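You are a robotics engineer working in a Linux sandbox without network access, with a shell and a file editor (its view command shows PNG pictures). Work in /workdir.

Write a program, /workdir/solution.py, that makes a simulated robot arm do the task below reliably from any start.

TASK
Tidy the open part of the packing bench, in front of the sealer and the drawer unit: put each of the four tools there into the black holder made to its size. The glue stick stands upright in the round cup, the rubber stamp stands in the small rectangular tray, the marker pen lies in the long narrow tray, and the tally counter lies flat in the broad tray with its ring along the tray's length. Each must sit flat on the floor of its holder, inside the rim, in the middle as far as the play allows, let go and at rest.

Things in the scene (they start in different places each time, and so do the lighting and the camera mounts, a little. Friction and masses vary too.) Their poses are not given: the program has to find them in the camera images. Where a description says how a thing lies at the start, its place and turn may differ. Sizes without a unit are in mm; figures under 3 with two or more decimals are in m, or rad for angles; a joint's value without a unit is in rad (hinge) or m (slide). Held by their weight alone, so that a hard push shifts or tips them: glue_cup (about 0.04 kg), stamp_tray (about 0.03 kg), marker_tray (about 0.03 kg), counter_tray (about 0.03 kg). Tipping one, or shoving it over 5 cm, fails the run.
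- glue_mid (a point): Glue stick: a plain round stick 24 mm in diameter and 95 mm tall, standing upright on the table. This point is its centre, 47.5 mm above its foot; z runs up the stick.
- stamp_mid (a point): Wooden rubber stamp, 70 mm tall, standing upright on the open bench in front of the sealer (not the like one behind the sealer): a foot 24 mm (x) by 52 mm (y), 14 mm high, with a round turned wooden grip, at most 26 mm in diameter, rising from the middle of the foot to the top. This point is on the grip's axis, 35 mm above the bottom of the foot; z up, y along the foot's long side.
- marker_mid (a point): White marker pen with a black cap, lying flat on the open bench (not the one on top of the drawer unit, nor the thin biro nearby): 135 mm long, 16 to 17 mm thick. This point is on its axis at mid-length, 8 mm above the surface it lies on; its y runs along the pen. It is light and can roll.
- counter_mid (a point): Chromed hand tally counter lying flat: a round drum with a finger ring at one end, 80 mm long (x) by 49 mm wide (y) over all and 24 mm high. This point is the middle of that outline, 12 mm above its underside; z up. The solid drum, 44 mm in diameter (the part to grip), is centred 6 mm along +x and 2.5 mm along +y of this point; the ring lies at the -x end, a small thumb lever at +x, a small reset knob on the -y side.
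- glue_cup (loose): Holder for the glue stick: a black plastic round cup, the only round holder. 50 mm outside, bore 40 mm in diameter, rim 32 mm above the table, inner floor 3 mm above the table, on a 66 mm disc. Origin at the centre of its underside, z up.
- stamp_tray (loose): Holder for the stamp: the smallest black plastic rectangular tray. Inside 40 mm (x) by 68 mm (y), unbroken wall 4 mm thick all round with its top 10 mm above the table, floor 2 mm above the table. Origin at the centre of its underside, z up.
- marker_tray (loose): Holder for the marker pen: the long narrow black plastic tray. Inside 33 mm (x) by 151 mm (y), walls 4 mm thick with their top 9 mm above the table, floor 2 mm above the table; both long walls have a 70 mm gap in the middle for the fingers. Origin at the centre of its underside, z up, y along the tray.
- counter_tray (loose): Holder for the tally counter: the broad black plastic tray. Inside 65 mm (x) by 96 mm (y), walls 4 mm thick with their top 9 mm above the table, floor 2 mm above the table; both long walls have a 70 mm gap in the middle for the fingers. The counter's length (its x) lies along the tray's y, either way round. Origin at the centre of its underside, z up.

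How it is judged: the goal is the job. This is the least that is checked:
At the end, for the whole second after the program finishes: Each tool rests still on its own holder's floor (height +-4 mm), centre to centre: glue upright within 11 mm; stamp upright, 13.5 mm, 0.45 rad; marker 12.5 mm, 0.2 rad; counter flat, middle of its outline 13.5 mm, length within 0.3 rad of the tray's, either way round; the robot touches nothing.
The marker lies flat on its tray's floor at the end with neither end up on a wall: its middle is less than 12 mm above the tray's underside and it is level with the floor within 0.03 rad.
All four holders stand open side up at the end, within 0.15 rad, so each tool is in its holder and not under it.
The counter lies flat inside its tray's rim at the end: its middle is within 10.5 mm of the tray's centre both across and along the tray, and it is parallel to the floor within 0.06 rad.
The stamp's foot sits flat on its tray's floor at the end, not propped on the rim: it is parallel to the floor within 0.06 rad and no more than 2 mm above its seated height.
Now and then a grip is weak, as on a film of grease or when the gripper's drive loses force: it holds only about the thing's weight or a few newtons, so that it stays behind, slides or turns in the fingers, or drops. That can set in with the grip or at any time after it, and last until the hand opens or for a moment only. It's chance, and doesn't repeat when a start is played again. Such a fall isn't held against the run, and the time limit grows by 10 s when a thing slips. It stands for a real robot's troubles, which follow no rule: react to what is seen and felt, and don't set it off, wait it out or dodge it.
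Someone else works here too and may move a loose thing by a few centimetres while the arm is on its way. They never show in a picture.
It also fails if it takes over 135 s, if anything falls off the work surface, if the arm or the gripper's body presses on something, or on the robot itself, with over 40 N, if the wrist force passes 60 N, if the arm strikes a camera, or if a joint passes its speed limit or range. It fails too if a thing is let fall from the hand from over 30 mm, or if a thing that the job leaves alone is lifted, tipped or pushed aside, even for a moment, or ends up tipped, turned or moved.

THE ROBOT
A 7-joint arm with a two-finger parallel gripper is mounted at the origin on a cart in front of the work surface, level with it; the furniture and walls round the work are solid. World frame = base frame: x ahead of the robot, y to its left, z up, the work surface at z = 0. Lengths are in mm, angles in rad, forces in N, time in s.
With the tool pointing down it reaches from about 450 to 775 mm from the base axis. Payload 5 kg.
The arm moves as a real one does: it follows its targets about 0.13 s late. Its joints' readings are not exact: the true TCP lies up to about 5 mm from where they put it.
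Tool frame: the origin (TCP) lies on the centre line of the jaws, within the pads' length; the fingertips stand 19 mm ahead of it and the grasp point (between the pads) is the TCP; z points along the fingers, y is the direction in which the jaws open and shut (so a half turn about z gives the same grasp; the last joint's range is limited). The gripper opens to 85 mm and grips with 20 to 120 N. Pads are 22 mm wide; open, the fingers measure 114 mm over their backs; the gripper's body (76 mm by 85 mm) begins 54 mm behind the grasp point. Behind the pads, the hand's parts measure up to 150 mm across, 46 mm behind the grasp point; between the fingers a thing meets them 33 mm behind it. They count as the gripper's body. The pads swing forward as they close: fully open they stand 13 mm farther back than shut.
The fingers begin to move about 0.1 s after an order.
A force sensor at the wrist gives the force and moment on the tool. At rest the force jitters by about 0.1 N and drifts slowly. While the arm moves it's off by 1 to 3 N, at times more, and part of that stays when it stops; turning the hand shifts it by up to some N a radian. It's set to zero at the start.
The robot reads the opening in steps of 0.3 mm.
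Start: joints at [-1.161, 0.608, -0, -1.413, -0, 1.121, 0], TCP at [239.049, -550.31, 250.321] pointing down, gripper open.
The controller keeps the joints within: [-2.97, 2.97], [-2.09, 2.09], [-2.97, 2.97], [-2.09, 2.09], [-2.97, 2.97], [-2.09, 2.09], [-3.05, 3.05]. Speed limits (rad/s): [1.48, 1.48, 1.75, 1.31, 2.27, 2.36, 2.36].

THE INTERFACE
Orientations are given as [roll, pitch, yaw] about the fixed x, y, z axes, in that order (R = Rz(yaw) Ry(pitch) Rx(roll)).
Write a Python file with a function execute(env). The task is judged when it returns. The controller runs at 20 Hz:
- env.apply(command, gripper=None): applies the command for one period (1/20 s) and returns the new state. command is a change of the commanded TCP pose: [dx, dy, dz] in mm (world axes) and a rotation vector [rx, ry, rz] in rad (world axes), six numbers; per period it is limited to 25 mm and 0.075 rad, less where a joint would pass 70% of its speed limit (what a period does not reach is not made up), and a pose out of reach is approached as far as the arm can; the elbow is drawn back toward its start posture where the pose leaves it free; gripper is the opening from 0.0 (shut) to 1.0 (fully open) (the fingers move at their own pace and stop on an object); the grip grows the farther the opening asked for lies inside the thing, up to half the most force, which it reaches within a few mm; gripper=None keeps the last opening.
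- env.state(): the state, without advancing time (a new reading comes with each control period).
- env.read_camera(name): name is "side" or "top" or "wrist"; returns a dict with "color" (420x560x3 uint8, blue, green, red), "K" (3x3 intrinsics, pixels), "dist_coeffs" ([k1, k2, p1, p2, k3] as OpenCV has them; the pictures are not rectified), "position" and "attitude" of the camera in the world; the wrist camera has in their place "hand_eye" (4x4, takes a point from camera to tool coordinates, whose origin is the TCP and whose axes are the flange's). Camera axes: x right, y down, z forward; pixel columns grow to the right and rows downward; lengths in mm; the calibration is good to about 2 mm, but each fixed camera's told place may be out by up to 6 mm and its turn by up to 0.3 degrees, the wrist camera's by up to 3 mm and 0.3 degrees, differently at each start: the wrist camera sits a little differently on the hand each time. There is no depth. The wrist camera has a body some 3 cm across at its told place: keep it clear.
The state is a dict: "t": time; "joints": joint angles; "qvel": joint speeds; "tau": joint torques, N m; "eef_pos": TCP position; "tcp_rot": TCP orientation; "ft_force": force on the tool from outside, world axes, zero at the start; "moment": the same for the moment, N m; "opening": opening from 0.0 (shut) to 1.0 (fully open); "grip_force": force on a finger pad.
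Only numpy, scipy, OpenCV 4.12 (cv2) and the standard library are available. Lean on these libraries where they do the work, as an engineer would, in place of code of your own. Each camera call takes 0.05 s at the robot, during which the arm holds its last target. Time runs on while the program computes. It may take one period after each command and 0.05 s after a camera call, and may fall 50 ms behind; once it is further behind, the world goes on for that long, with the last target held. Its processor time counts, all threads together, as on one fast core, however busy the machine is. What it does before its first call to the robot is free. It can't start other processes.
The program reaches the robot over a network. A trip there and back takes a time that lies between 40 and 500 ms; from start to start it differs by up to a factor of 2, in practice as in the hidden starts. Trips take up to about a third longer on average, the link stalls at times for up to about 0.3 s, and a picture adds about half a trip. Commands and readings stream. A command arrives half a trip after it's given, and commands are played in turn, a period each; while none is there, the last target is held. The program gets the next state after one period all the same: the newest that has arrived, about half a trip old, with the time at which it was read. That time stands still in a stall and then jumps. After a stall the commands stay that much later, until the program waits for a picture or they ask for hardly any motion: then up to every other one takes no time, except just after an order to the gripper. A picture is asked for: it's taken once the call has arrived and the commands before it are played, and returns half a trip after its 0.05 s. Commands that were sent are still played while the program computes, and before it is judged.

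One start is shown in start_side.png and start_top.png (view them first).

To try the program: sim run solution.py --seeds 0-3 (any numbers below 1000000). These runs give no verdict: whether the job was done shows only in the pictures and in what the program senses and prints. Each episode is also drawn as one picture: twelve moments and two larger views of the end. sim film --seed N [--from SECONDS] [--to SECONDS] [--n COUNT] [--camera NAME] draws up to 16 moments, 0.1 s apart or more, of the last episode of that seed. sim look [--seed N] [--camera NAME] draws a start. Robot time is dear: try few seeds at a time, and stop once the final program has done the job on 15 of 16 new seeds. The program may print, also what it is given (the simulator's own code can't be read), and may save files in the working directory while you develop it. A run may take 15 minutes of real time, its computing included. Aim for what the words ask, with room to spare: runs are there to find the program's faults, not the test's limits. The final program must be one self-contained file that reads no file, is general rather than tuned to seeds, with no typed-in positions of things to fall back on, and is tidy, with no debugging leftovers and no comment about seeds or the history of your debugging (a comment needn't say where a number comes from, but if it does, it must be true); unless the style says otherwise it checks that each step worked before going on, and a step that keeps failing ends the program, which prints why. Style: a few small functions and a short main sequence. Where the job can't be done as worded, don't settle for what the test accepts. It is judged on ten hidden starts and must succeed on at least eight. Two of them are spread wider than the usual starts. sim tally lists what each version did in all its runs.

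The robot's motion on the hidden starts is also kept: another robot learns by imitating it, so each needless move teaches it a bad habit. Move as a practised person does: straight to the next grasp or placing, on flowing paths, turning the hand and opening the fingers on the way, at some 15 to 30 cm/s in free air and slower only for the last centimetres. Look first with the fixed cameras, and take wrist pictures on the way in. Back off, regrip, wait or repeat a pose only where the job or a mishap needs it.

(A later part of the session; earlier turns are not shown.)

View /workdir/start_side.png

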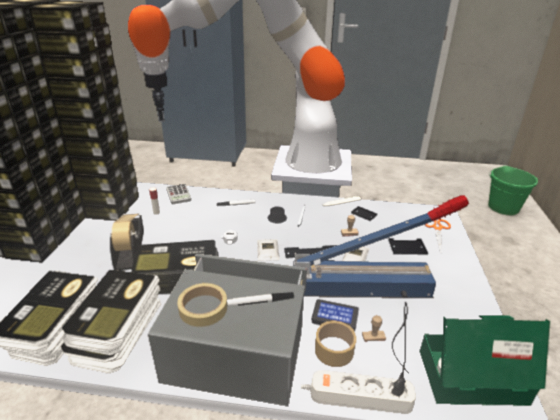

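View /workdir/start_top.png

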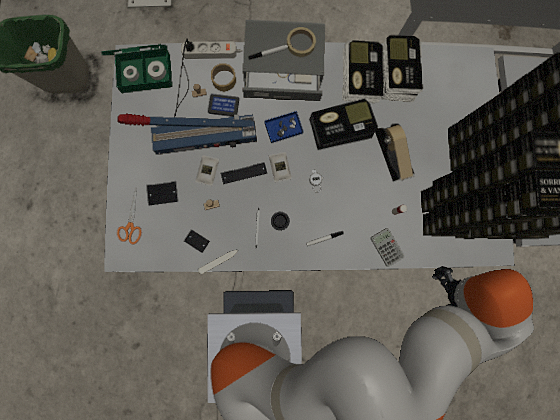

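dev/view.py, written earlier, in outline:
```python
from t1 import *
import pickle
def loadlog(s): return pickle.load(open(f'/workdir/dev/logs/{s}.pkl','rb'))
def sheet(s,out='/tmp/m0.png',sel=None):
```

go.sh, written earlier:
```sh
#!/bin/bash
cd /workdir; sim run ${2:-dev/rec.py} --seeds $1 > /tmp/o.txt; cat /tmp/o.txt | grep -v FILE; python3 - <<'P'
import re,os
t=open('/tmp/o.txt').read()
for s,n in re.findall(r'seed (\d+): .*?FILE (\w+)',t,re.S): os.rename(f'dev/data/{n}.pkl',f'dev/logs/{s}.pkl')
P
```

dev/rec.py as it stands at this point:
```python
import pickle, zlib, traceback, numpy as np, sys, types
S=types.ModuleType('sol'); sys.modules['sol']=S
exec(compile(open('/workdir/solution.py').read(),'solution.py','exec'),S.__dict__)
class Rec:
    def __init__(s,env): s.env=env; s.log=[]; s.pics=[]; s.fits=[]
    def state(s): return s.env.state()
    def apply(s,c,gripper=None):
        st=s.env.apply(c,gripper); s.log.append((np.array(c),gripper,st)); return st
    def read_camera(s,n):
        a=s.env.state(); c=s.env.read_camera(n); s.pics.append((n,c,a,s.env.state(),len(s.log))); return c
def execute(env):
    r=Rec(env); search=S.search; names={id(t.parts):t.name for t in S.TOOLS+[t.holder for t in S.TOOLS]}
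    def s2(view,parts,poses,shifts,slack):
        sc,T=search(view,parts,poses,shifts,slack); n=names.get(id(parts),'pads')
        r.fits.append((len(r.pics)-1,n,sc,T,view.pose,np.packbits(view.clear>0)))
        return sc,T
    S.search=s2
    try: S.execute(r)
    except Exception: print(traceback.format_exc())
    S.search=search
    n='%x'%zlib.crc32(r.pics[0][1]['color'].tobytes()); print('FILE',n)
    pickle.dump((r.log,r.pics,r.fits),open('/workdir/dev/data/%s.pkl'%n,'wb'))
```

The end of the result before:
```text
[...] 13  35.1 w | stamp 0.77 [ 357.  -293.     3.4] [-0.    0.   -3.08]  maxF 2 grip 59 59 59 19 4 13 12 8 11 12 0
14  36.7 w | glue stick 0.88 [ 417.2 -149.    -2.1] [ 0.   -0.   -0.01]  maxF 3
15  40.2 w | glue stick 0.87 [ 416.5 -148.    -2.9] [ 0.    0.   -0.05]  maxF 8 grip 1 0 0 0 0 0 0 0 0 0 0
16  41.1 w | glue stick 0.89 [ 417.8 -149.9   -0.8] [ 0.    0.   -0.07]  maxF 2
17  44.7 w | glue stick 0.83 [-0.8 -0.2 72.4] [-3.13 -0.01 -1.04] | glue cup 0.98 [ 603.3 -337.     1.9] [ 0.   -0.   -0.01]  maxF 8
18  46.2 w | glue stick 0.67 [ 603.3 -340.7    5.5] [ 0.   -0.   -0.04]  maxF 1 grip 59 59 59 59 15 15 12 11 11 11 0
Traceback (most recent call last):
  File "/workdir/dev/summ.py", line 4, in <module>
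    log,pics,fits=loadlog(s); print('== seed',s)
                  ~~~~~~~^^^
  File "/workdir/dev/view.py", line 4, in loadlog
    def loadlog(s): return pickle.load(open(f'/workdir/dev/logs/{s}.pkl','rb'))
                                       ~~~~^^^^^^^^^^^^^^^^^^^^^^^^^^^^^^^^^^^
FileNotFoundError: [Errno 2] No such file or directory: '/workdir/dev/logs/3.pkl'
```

```bash
cd /workdir/dev; mv logs/2.pkl logs/3.pkl; ls data; python3 - <<'E'
s=open('go.sh').read()
s=s.replace("""for s,n in re.findall(r'seed (\\d+): .*?FILE (\\w+)',t,re.S): os.rename(f'dev/data/{n}.pkl',f'dev/logs/{s}.pkl')""",
"""for blk in re.split(r'^seed ',t,flags=re.M)[1:]:
    m=re.search(r'FILE (\\w+)',blk)
    if m and os.path.exists(f'dev/data/{m[1]}.pkl'): os.rename(f'dev/data/{m[1]}.pkl',f'dev/logs/{re.match(r"[0-9]+",blk)[0]}.pkl')""")
open('go.sh','w').write(s)
s=open('rec.py').read()
s=s.replace("""    S.search=search
    n='%x'%zlib.crc32(r.pics[0][1]['color'].tobytes()); print('FILE',n)
    pickle.dump((r.log,r.pics,r.fits),open('/workdir/dev/data/%s.pkl'%n,'wb'))""",
"""    finally:
        S.search=search; r.save()""")
s=s.replace("""len(s.log))); return c
""","""len(s.log)))
        if len(s.pics)==1: s.n='%x'%zlib.crc32(c['color'].tobytes()); print('FILE',s.n,flush=True)
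        return c
    def save(s): pickle.dump((s.log,s.pics,s.fits),open('/workdir/dev/data/%s.pkl'%s.n,'wb'))
""").replace("s.log.append((np.array(c),gripper,st)); return st","""s.log.append((np.array(c),gripper,st))
        if np.linalg.norm(st['ft_force'])>30: s.save()
        return st""")
open('rec.py','w').write(s)
E
python3 view.py 3 9.3 10.6; echo; python3 view.py 3 23.0 23.9; echo;  python3 view.py 3 37.6 39.4
```

View /workdir/pics/film_30_2.png

```text
9.34 [369.5 309.1  47.3] [370.3 309.2  71.5] F [-0.8 -0.5 -0.3] g 42.9 40.8 60.6
9.38 [369.5 309.1  42. ] [370.  309.3  66.8] F [-0.7 -0.4 -0.9] g 42.9 40.8 60.6
9.44 [369.5 309.1  37.6] [369.7 309.2  59.8] F [-0.7 -0.3 -0.7] g 42.9 42.0 12.7
9.49 [369.5 309.1  34.2] [369.6 309.2  53.7] F [ 0.1 -0.4  0.1] g 41.9 42.9 0.0
9.54 [369.5 309.1  34.2] [369.5 309.2  48.1] F [ 0.2 -0.5 -0.3] g 66.0 42.9 0.0
9.58 [369.5 309.1  34.2] [369.5 309.2  43.8] F [-0.4 -0.  -1.2] g 66.0 42.9 0.4
9.63 [369.5 309.1  34.2] [369.5 309.2  39.5] F [0.3 0.1 1.4] g 66.0 42.6 2.3
9.69 [369.5 309.1  34.2] [369.6 309.2  36.7] F [0.1 0.1 4. ] g 66.0 42.6 1.6
9.74 [369.5 309.1  34.2] [369.5 309.1  35.3] F [ 0.  -0.8 -0.7] g 66.0 49.1 0.0
9.79 [369.5 309.1  34.2] [369.4 309.1  34.7] F [-0.1 -0.2 -0.5] g 66.0 56.5 0.0
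9.84 [369.5 309.1  34.4] [369.4 309.1  34.4] F [ 0.  -0.3 -0.5] g 66.0 63.9 0.0
9.89 [369.5 309.1  35.4] [369.5 309.1  34.3] F [-0.  -0.4 -0.3] g 66.0 65.9 0.0
9.94 [369.5 309.1  37.8] [369.4 309.1  34.3] F [ 0.1 -0.3 -0.2] g 66.0 65.9 0.0
9.98 [369.5 309.1  42.1] [369.4 309.1  34.3] F [-0.  -0.5 -0.7] g 66.0 65.9 0.0
10.04 [369.5 309.1  48.2] [369.4 309.1  34.8] F [-0.1  0.2 -1.1] g 66.0 65.9 0.0
10.09 [369.5 309.1  55.7] [369.4 309.1  36.1] F [ 0.1 -0.1 -1.7] g 66.0 65.9 0.0
10.13 [369.5 309.1  63.9] [369.4 309.   38.1] F [-0.4 -0.4 -1.5] g 66.0 65.9 0.0
10.19 [369.5 309.1  72.1] [369.3 309.1  42.7] F [-0.1 -0.  -2.2] g 66.0 65.9 0.0
10.23 [369.5 309.1  79.5] [369.4 309.1  47.3] F [-0.  -1.3 -1.7] g 66.0 65.9 0.0
10.28 [369.5 309.1  85.4] [369.4 309.1  54. ] F [ 0.  -1.3 -0.8] g 66.0 65.9 0.0
10.34 [369.5 309.1  89.5] [369.5 309.2  62.7] F [-0.4 -0.7 -0.8] g 66.0 65.9 0.0
10.39 [369.5 309.1  91.7] [369.5 309.2  70.2] F [ 0.1  0.7 -0.4] g 66.0 65.9 0.0
10.44 [369.5 309.1  92.7] [369.6 309.3  77.1] F [-1.2 -0.7  0.1] g 66.0 65.9 0.0
10.49 [369.5 309.1  92.9] [369.6 309.3  82.9] F [-1.  -0.3  1.4] g 66.0 65.9 0.0
10.54 [369.5 309.1  92.9] [369.6 309.3  87.1] F [0.2 0.  1.2] g 66.0 65.9 0.0

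23.02 [615.7  45.   20.9] [615.6  45.   31.9] F [ 0.7 -0.3 -1.4] g 38.0 38.1 0.0
23.07 [615.7  45.   20.3] [615.6  45.   27.7] F [ 0.1  0.4 -1.4] g 38.0 38.1 0.0
23.12 [615.7  45.   20. ] [615.6  45.   25.4] F [-0.1  0.  -1.3] g 38.0 38.1 0.0
23.18 [615.7  45.   19.9] [615.6  45.   23. ] F [-0.2 -0.3 -0.9] g 38.0 38.1 0.0
23.22 [615.7  45.   19.9] [615.6  45.   21.9] F [ 0.5 -0.1 -0.7] g 38.0 38.1 0.0
23.27 [615.7  45.   19.9] [615.6  45.   20.8] F [ 0.4 -0.  -0.7] g 7.0 38.1 0.0
23.31 [615.7  45.   19.9] [615.6  45.   20.5] F [-0.2 -0.   6.5] g 7.0 38.1 4.0
23.36 [615.7  45.   19.9] [615.7  45.   20.4] F [-3.4 -0.5 12.8] g 7.0 38.1 6.6
23.43 [615.7  45.   19.9] [615.7  45.   20.4] F [ 0.8  1.3 17.2] g 7.0 37.5 10.1
23.48 [615.7  45.   19.9] [616.9  45.3  20.8] F [20.7  2.8 19. ] g 7.0 31.0 7.5
23.52 [615.7  45.   19.9] [617.3  45.3  21.2] F [ 3.4  1.  47.2] g 7.0 25.1 25.6
23.57 [615.7  45.   19.9] [617.4  45.2  21.5] F [ 1.4  0.8 54.4] g 7.0 16.3 29.8
23.62 [615.7  45.   19.9] [617.4  45.2  21.7] F [ 0.8  0.3 48.9] g 7.0 13.3 77.1
23.68 [615.7  45.   20.1] [617.4  45.2  21.7] F [ 0.2  0.3 47.9] g 7.0 13.3 76.3
23.72 [615.7  45.   21.1] [617.4  45.2  21.7] F [ 0.2  0.4 47.8] g 7.0 13.3 76.3
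23.77 [615.7  45.   23.6] [617.4  45.2  21.7] F [ 0.5  0.3 47. ] g 7.0 13.3 76.0
23.82 [615.7  45.   27.8] [617.4  45.2  21.8] F [ 1.9  0.3 39.9] g 7.0 13.3 73.2
23.86 [615.7  45.   33.9] [617.3  45.2  21.9] F [ 5.3  0.8 26.7] g 7.0 13.3 68.5

37.64 [ 417.2 -149.    71.6] [ 417.4 -149.3   94. ] F [ 0.6 -0.1 -0.2] g 46.0 46.1 0.0
37.69 [ 417.2 -149.    71.1] [ 417.3 -149.2   88.6] F [-0.3 -0.3 -0.8] g 46.0 46.1 0.0
37.74 [ 417.2 -149.    70.9] [ 417.2 -149.1   83.9] F [ 0.4 -0.3 -1. ] g 46.0 46.1 0.0
37.79 [ 417.2 -149.    70.9] [ 417.1 -149.1   80.1] F [ 0.2 -0.1 -0.4] g 46.0 46.1 0.0
37.83 [ 417.2 -149.    70.9] [ 417.1 -149.    77.5] F [ 0.2 -0.5 -0.7] g 15.0 46.1 0.0
37.88 [ 417.2 -149.    70.9] [ 417.1 -149.    75.1] F [-0.2  0.4 -1.1] g 15.0 46.1 0.0
37.94 [ 417.2 -149.    70.9] [ 417.1 -149.    73.2] F [-0.2  0.1 -0.9] g 15.0 46.1 0.0
37.99 [ 417.2 -149.    70.9] [ 417.1 -149.    72.1] F [ 0.  -0.1 -0.5] g 15.0 46.1 0.0
38.04 [ 417.2 -149.    70.9] [ 417.1 -149.    71.5] F [-0.3 -0.1 -0.3] g 15.0 46.1 0.0
38.08 [ 417.2 -149.    70.9] [ 417.1 -149.    71.3] F [-0.2 -0.1 -0.4] g 15.0 46.1 0.0
38.12 [ 417.2 -149.    70.9] [ 417.1 -149.    71.1] F [-0.  -0.1 -0.6] g 15.0 40.2 0.0
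38.18 [ 417.2 -149.    70.9] [ 417.1 -149.    71. ] F [-0.2 -0.3 -0.3] g 15.0 31.6 0.0
38.23 [ 417.2 -149.    70.9] [ 417.1 -149.    70.9] F [-0.6 -0.7  0.2] g 15.0 25.4 0.2
38.29 [ 417.2 -149.    70.9] [ 417.2 -149.1   71. ] F [-1.4 -0.2  7.5] g 15.0 23.1 58.2
38.34 [ 417.2 -149.    71.1] [ 417.2 -149.1   71. ] F [-1.2 -0.2  7.4] g 15.0 23.1 58.2
38.38 [ 417.2 -149.    72.1] [ 417.2 -149.1   71. ] F [-1.2 -0.3  7.3] g 15.0 23.1 58.2
38.44 [ 417.2 -149.    74.5] [ 417.2 -149.1   71. ] F [-0.3 -0.7 -0.4] g 15.0 23.1 58.8
38.48 [ 417.2 -149.    78.8] [ 417.2 -149.1   70.9] F [ 0.1 -0.7 -0.3] g 15.0 23.4 45.2
38.54 [ 417.2 -149.    84.9] [ 417.1 -149.    70.9] F [-0.2 -0.6 -0.8] g 15.0 24.2 4.4
38.59 [ 417.2 -149.    92.4] [ 417.1 -149.    71.1] F [-0.  -0.6 -0.8] g 15.0 24.2 1.6
38.62 [ 417.2 -149.   100.7] [ 417.1 -149.    71.4] F [-0.2 -0.4 -0.7] g 15.0 24.2 1.4
38.68 [ 417.2 -149.1  109.2] [ 417.1 -149.    72.8] F [ 0.1 -0.3 -1.4] g 15.0 24.2 1.3
38.73 [ 417.7 -149.5  117.6] [ 417.  -149.    74.8] F [ 0.4 -0.1 -2.5] g 15.0 24.2 1.3
38.78 [ 419.  -150.9  125.9] [ 417.  -149.    79.4] F [-1.1  0.1 -1.6] g 15.0 24.2 1.3
38.84 [ 422.  -153.9  133.7] [ 417.1 -149.    86.1] F [-0.2 -0.6 -1.5] g 15.0 24.2 1.0
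38.89 [ 426.8 -158.8  140.6] [ 417.1 -149.    93.1] F [-1.  -0.7 -0.4] g 15.0 24.2 0.8
38.93 [ 433.5 -165.5  146.3] [ 417.2 -149.1   99.5] F [-1.5 -0.4 -1.1] g 15.0 24.2 0.6
38.99 [ 441.6 -173.6  150.8] [ 417.6 -149.4  109. ] F [-0.7 -0.1 -0.4] g 15.0 24.2 1.1
39.03 [ 450.3 -182.4  154.1] [ 418.2 -150.   115.8] F [-1.1  0.7  0.1] g 15.0 23.9 1.0
39.08 [ 459.2 -191.4  156.6] [ 419.9 -151.7  123.8] F [-1.3  0.7  0.7] g 15.0 16.3 0.0
39.12 [ 468.1 -200.3  158.4] [ 422.4 -154.1  130.2] F [-1.   1.4  0.4] g 15.0 15.1 0.0
39.19 [ 468.1 -200.3  158.4] [ 428.6 -160.3  139.2] F [-1.5  1.2  0.5] g 46.0 15.1 0.0
39.24 [ 468.1 -200.3  158.4] [ 435.1 -166.7  144.8] F [0.  1.1 0.4] g 46.0 15.1 0.0
39.29 [ 468.1 -200.3  158.4] [ 442.6 -174.2  149.3] F [-0.1  0.8 -0. ] g 46.0 15.1 0.0
39.33 [ 468.1 -200.3  158.4] [ 448.1 -179.7  151.8] F [-0.   0.3 -0.5] g 46.0 15.1 0.0
39.39 [ 468.1 -200.3  158.4] [ 458.7 -190.4  155.5] F [ 2.7 -3.   0.8] g 46.0 15.1 0.0
```

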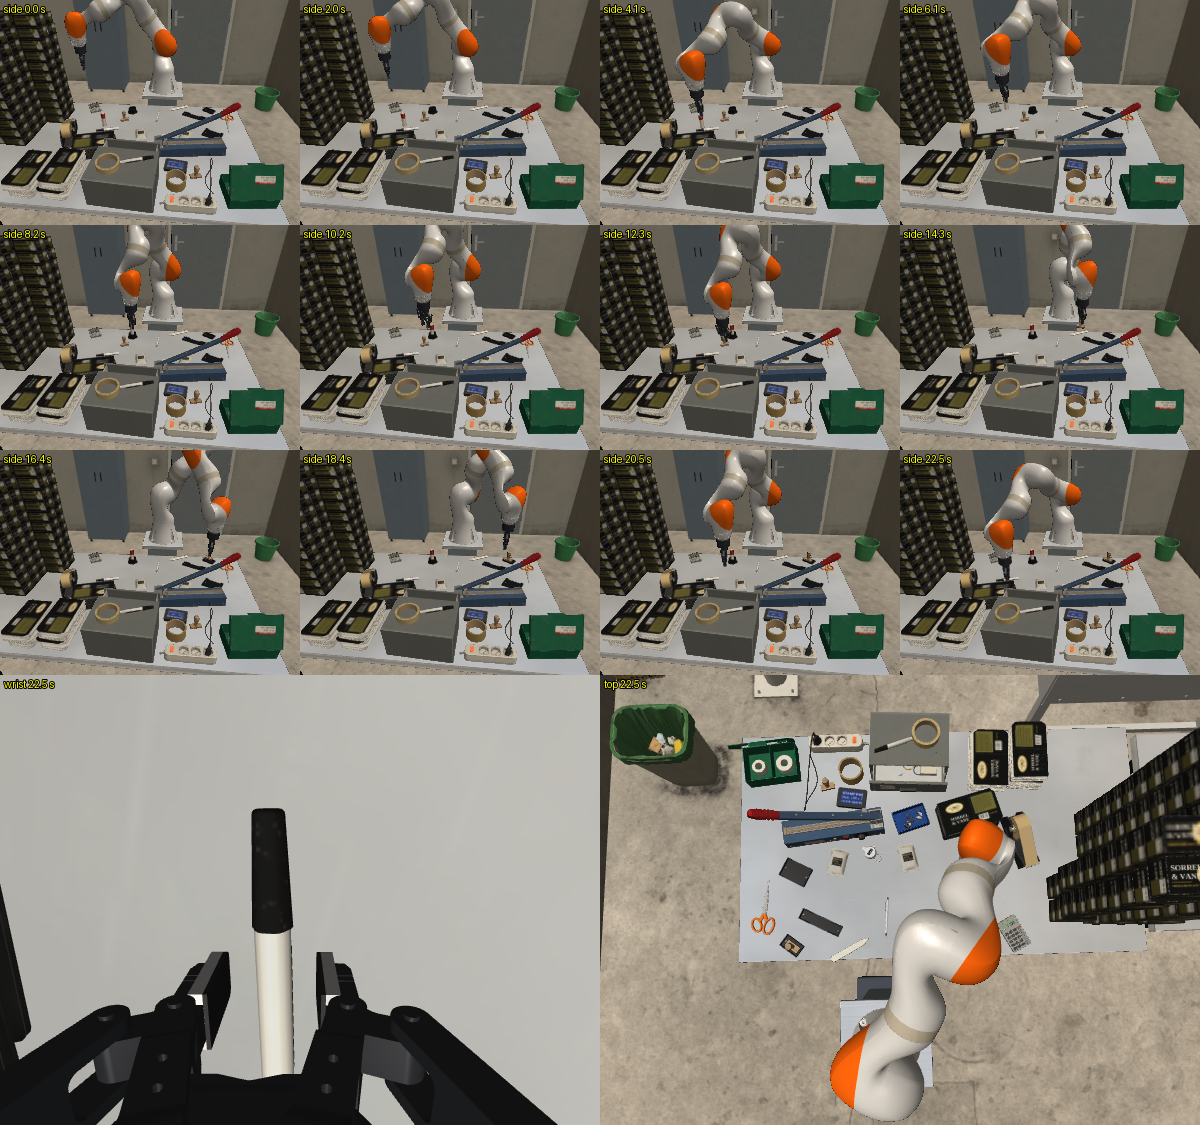

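```bash
cd /workdir/dev; cat > tune.py <<'E'
from view import *
import glob, solution
from scipy.optimize import least_squares
np.set_printoptions(suppress=True,precision=2)
def parts_of(name,p):
    if name=='glue stick': return [(RED,lathe((p[0],p[1]),(p[2],p[1]))),(LIGHT,lathe((95,p[3]))),(PLAIN,lathe((0,p[4]),(p[0],p[4])))]
    if name=='stamp': return [(WOOD,box((-p[0],p[0]),(-p[1],p[1]),(p[2],14))),(WOOD,lathe((14,7),(28,7))),(WOOD,lathe((28,7),(p[3],p[4]),(70,p[5])))]
    if name=='marker': return [(DARK,rod((p[0],p[1]),(p[2],p[3]))),(LIGHT,rod((-p[4],p[5]),(p[0],p[5])))]
    if name=='counter': return [(DARK,box((-p[0],p[0]),(-p[1],p[1]),(24.2,))+DRUM),(LIGHT,lathe((24,p[2]))+DRUM),(LIGHT,box((21,p[3]),(-p[4],p[4]),(p[5],))+DRUM),(PLAIN,lathe((0,p[6]),(p[7],p[6]))+DRUM)]
P0={'glue stick':[58,12,92,11.8,11.7],'stamp':[12,26,0,56,12.5,10],'marker':[22.8,8.4,67,7,65.8,6.5],'counter':[5,12,19.5,33,6,20,22,20]}
D={n:[] for n in P0}
for f in sorted(glob.glob('logs/*.pkl')):
    log,pics,fits=pickle.load(open(f,'rb'))
    H=[T[2,3] for j,n,sc,T,P,c in fits if j>1 and ('tray' in n or 'cup' in n) and sc>.8 and pics[j][0]=='wrist']
    if len(H)<2: continue
    seen=set()
    for j,n,sc,T,P,c in fits:
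        if j>1 and n in D and n not in seen and pics[j][0]=='wrist' and sc>.6 and T[2,2]>.99:
            seen.add(n); v=View(pics[j][1],P); v.clear=np.unpackbits(c).reshape(420,560).astype(np.float32); D[n].append((v,T,np.mean(H),f))
def edges(v,parts,T):
    pts,nr,col=outline(v,parts,T,1.5); px=v.project(pts); off=np.linspace(-1,1,25)*max(2,1.5*v.scale(T[:3,3])); L=px[:,None]+nr[:,None]*off[:,None]; fall=np.zeros(L.shape[:2])
    for c in set(col):
        r=col==c; a=.7*nr[r,None]; st=sample(v.contrast[c],L[r]-a)-sample(v.contrast[c],L[r]+a); fall[r]=abs(st) if c==PLAIN else st
    pk=fall.max(1); cr=np.maximum(fall-.7*pk[:,None],0)+1e-9; e=cr@off/cr.sum(1); w=np.clip(pk/.4-.3,0,1)*sample(v.clear,px[None])[0]/(1+(e/(.4*off[-1]))**2)**2
    return px+nr*e[:,None],col,w
def dist(v,parts,T,E,col):
    out=np.zeros(len(E)); pts,nr,c2=outline(v,parts,T,.4); px=v.project(pts)
    for c in set(col):
        r=col==c; q=c2==c; k=((E[r,None]-px[q])**2).sum(2).argmin(1); out[r]=((E[r]-px[q][k])*nr[q][k]).sum(1)
    return out
for n,p in P0.items():
    p=np.array(p,float); p0=p.copy()
    for it in range(3):
        parts=parts_of(n,p); F=[]
        for v,T,h,f in D[n]:
            T=T.copy(); T[:3,3]=v.on_level(v.project(T[:3,3]),h); T=refine(v,parts,T,(20,20,1e-3,1e-3,1e-3,.3)); F.append((v,T)+edges(v,parts,T))
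        def res(x):
            pa=parts_of(n,x[:len(p)]); return np.concatenate([np.sqrt(w)*dist(v,pa,frame((*x[len(p)+2*i:][:2],0))@T,E,col) for i,(v,T,E,col,w) in enumerate(F)]+[(x[:len(p)]-p0)*.7])
        x=np.r_[p,np.zeros(2*len(F))]; r0=res(x); J=np.stack([(res(x+.2*e)-res(x-.2*e))/.4 for e in np.eye(len(x))],1); p=(x-np.linalg.lstsq(J,r0,rcond=None)[0])[:len(p)]
    parts=parts_of(n,p)
    print(n,p,'z err',np.array([refine(v,parts,T,(20,20,10,1e-3,1e-3,.3))[2,3]-h for (v,_,h,f),(_,T,*_) in zip(D[n],F)]))
E
python3 tune.py
```

```text
glue stick [61.29 12.28 92.81 11.78 11.4 ] z err [-0.15 -0.47 -0.92]
stamp [11.49 25.64  1.53 56.14 12.26  9.26] z err [-7.1  -2.35 -5.02]
marker [22.64  8.49 68.27  6.32 66.89  5.71] z err [ 0.33 -0.77  1.01]
counter [ 5.12 12.29 19.09 33.54  6.02 18.27 21.75 18.13] z err [-0.51 -0.64 -0.29]
```

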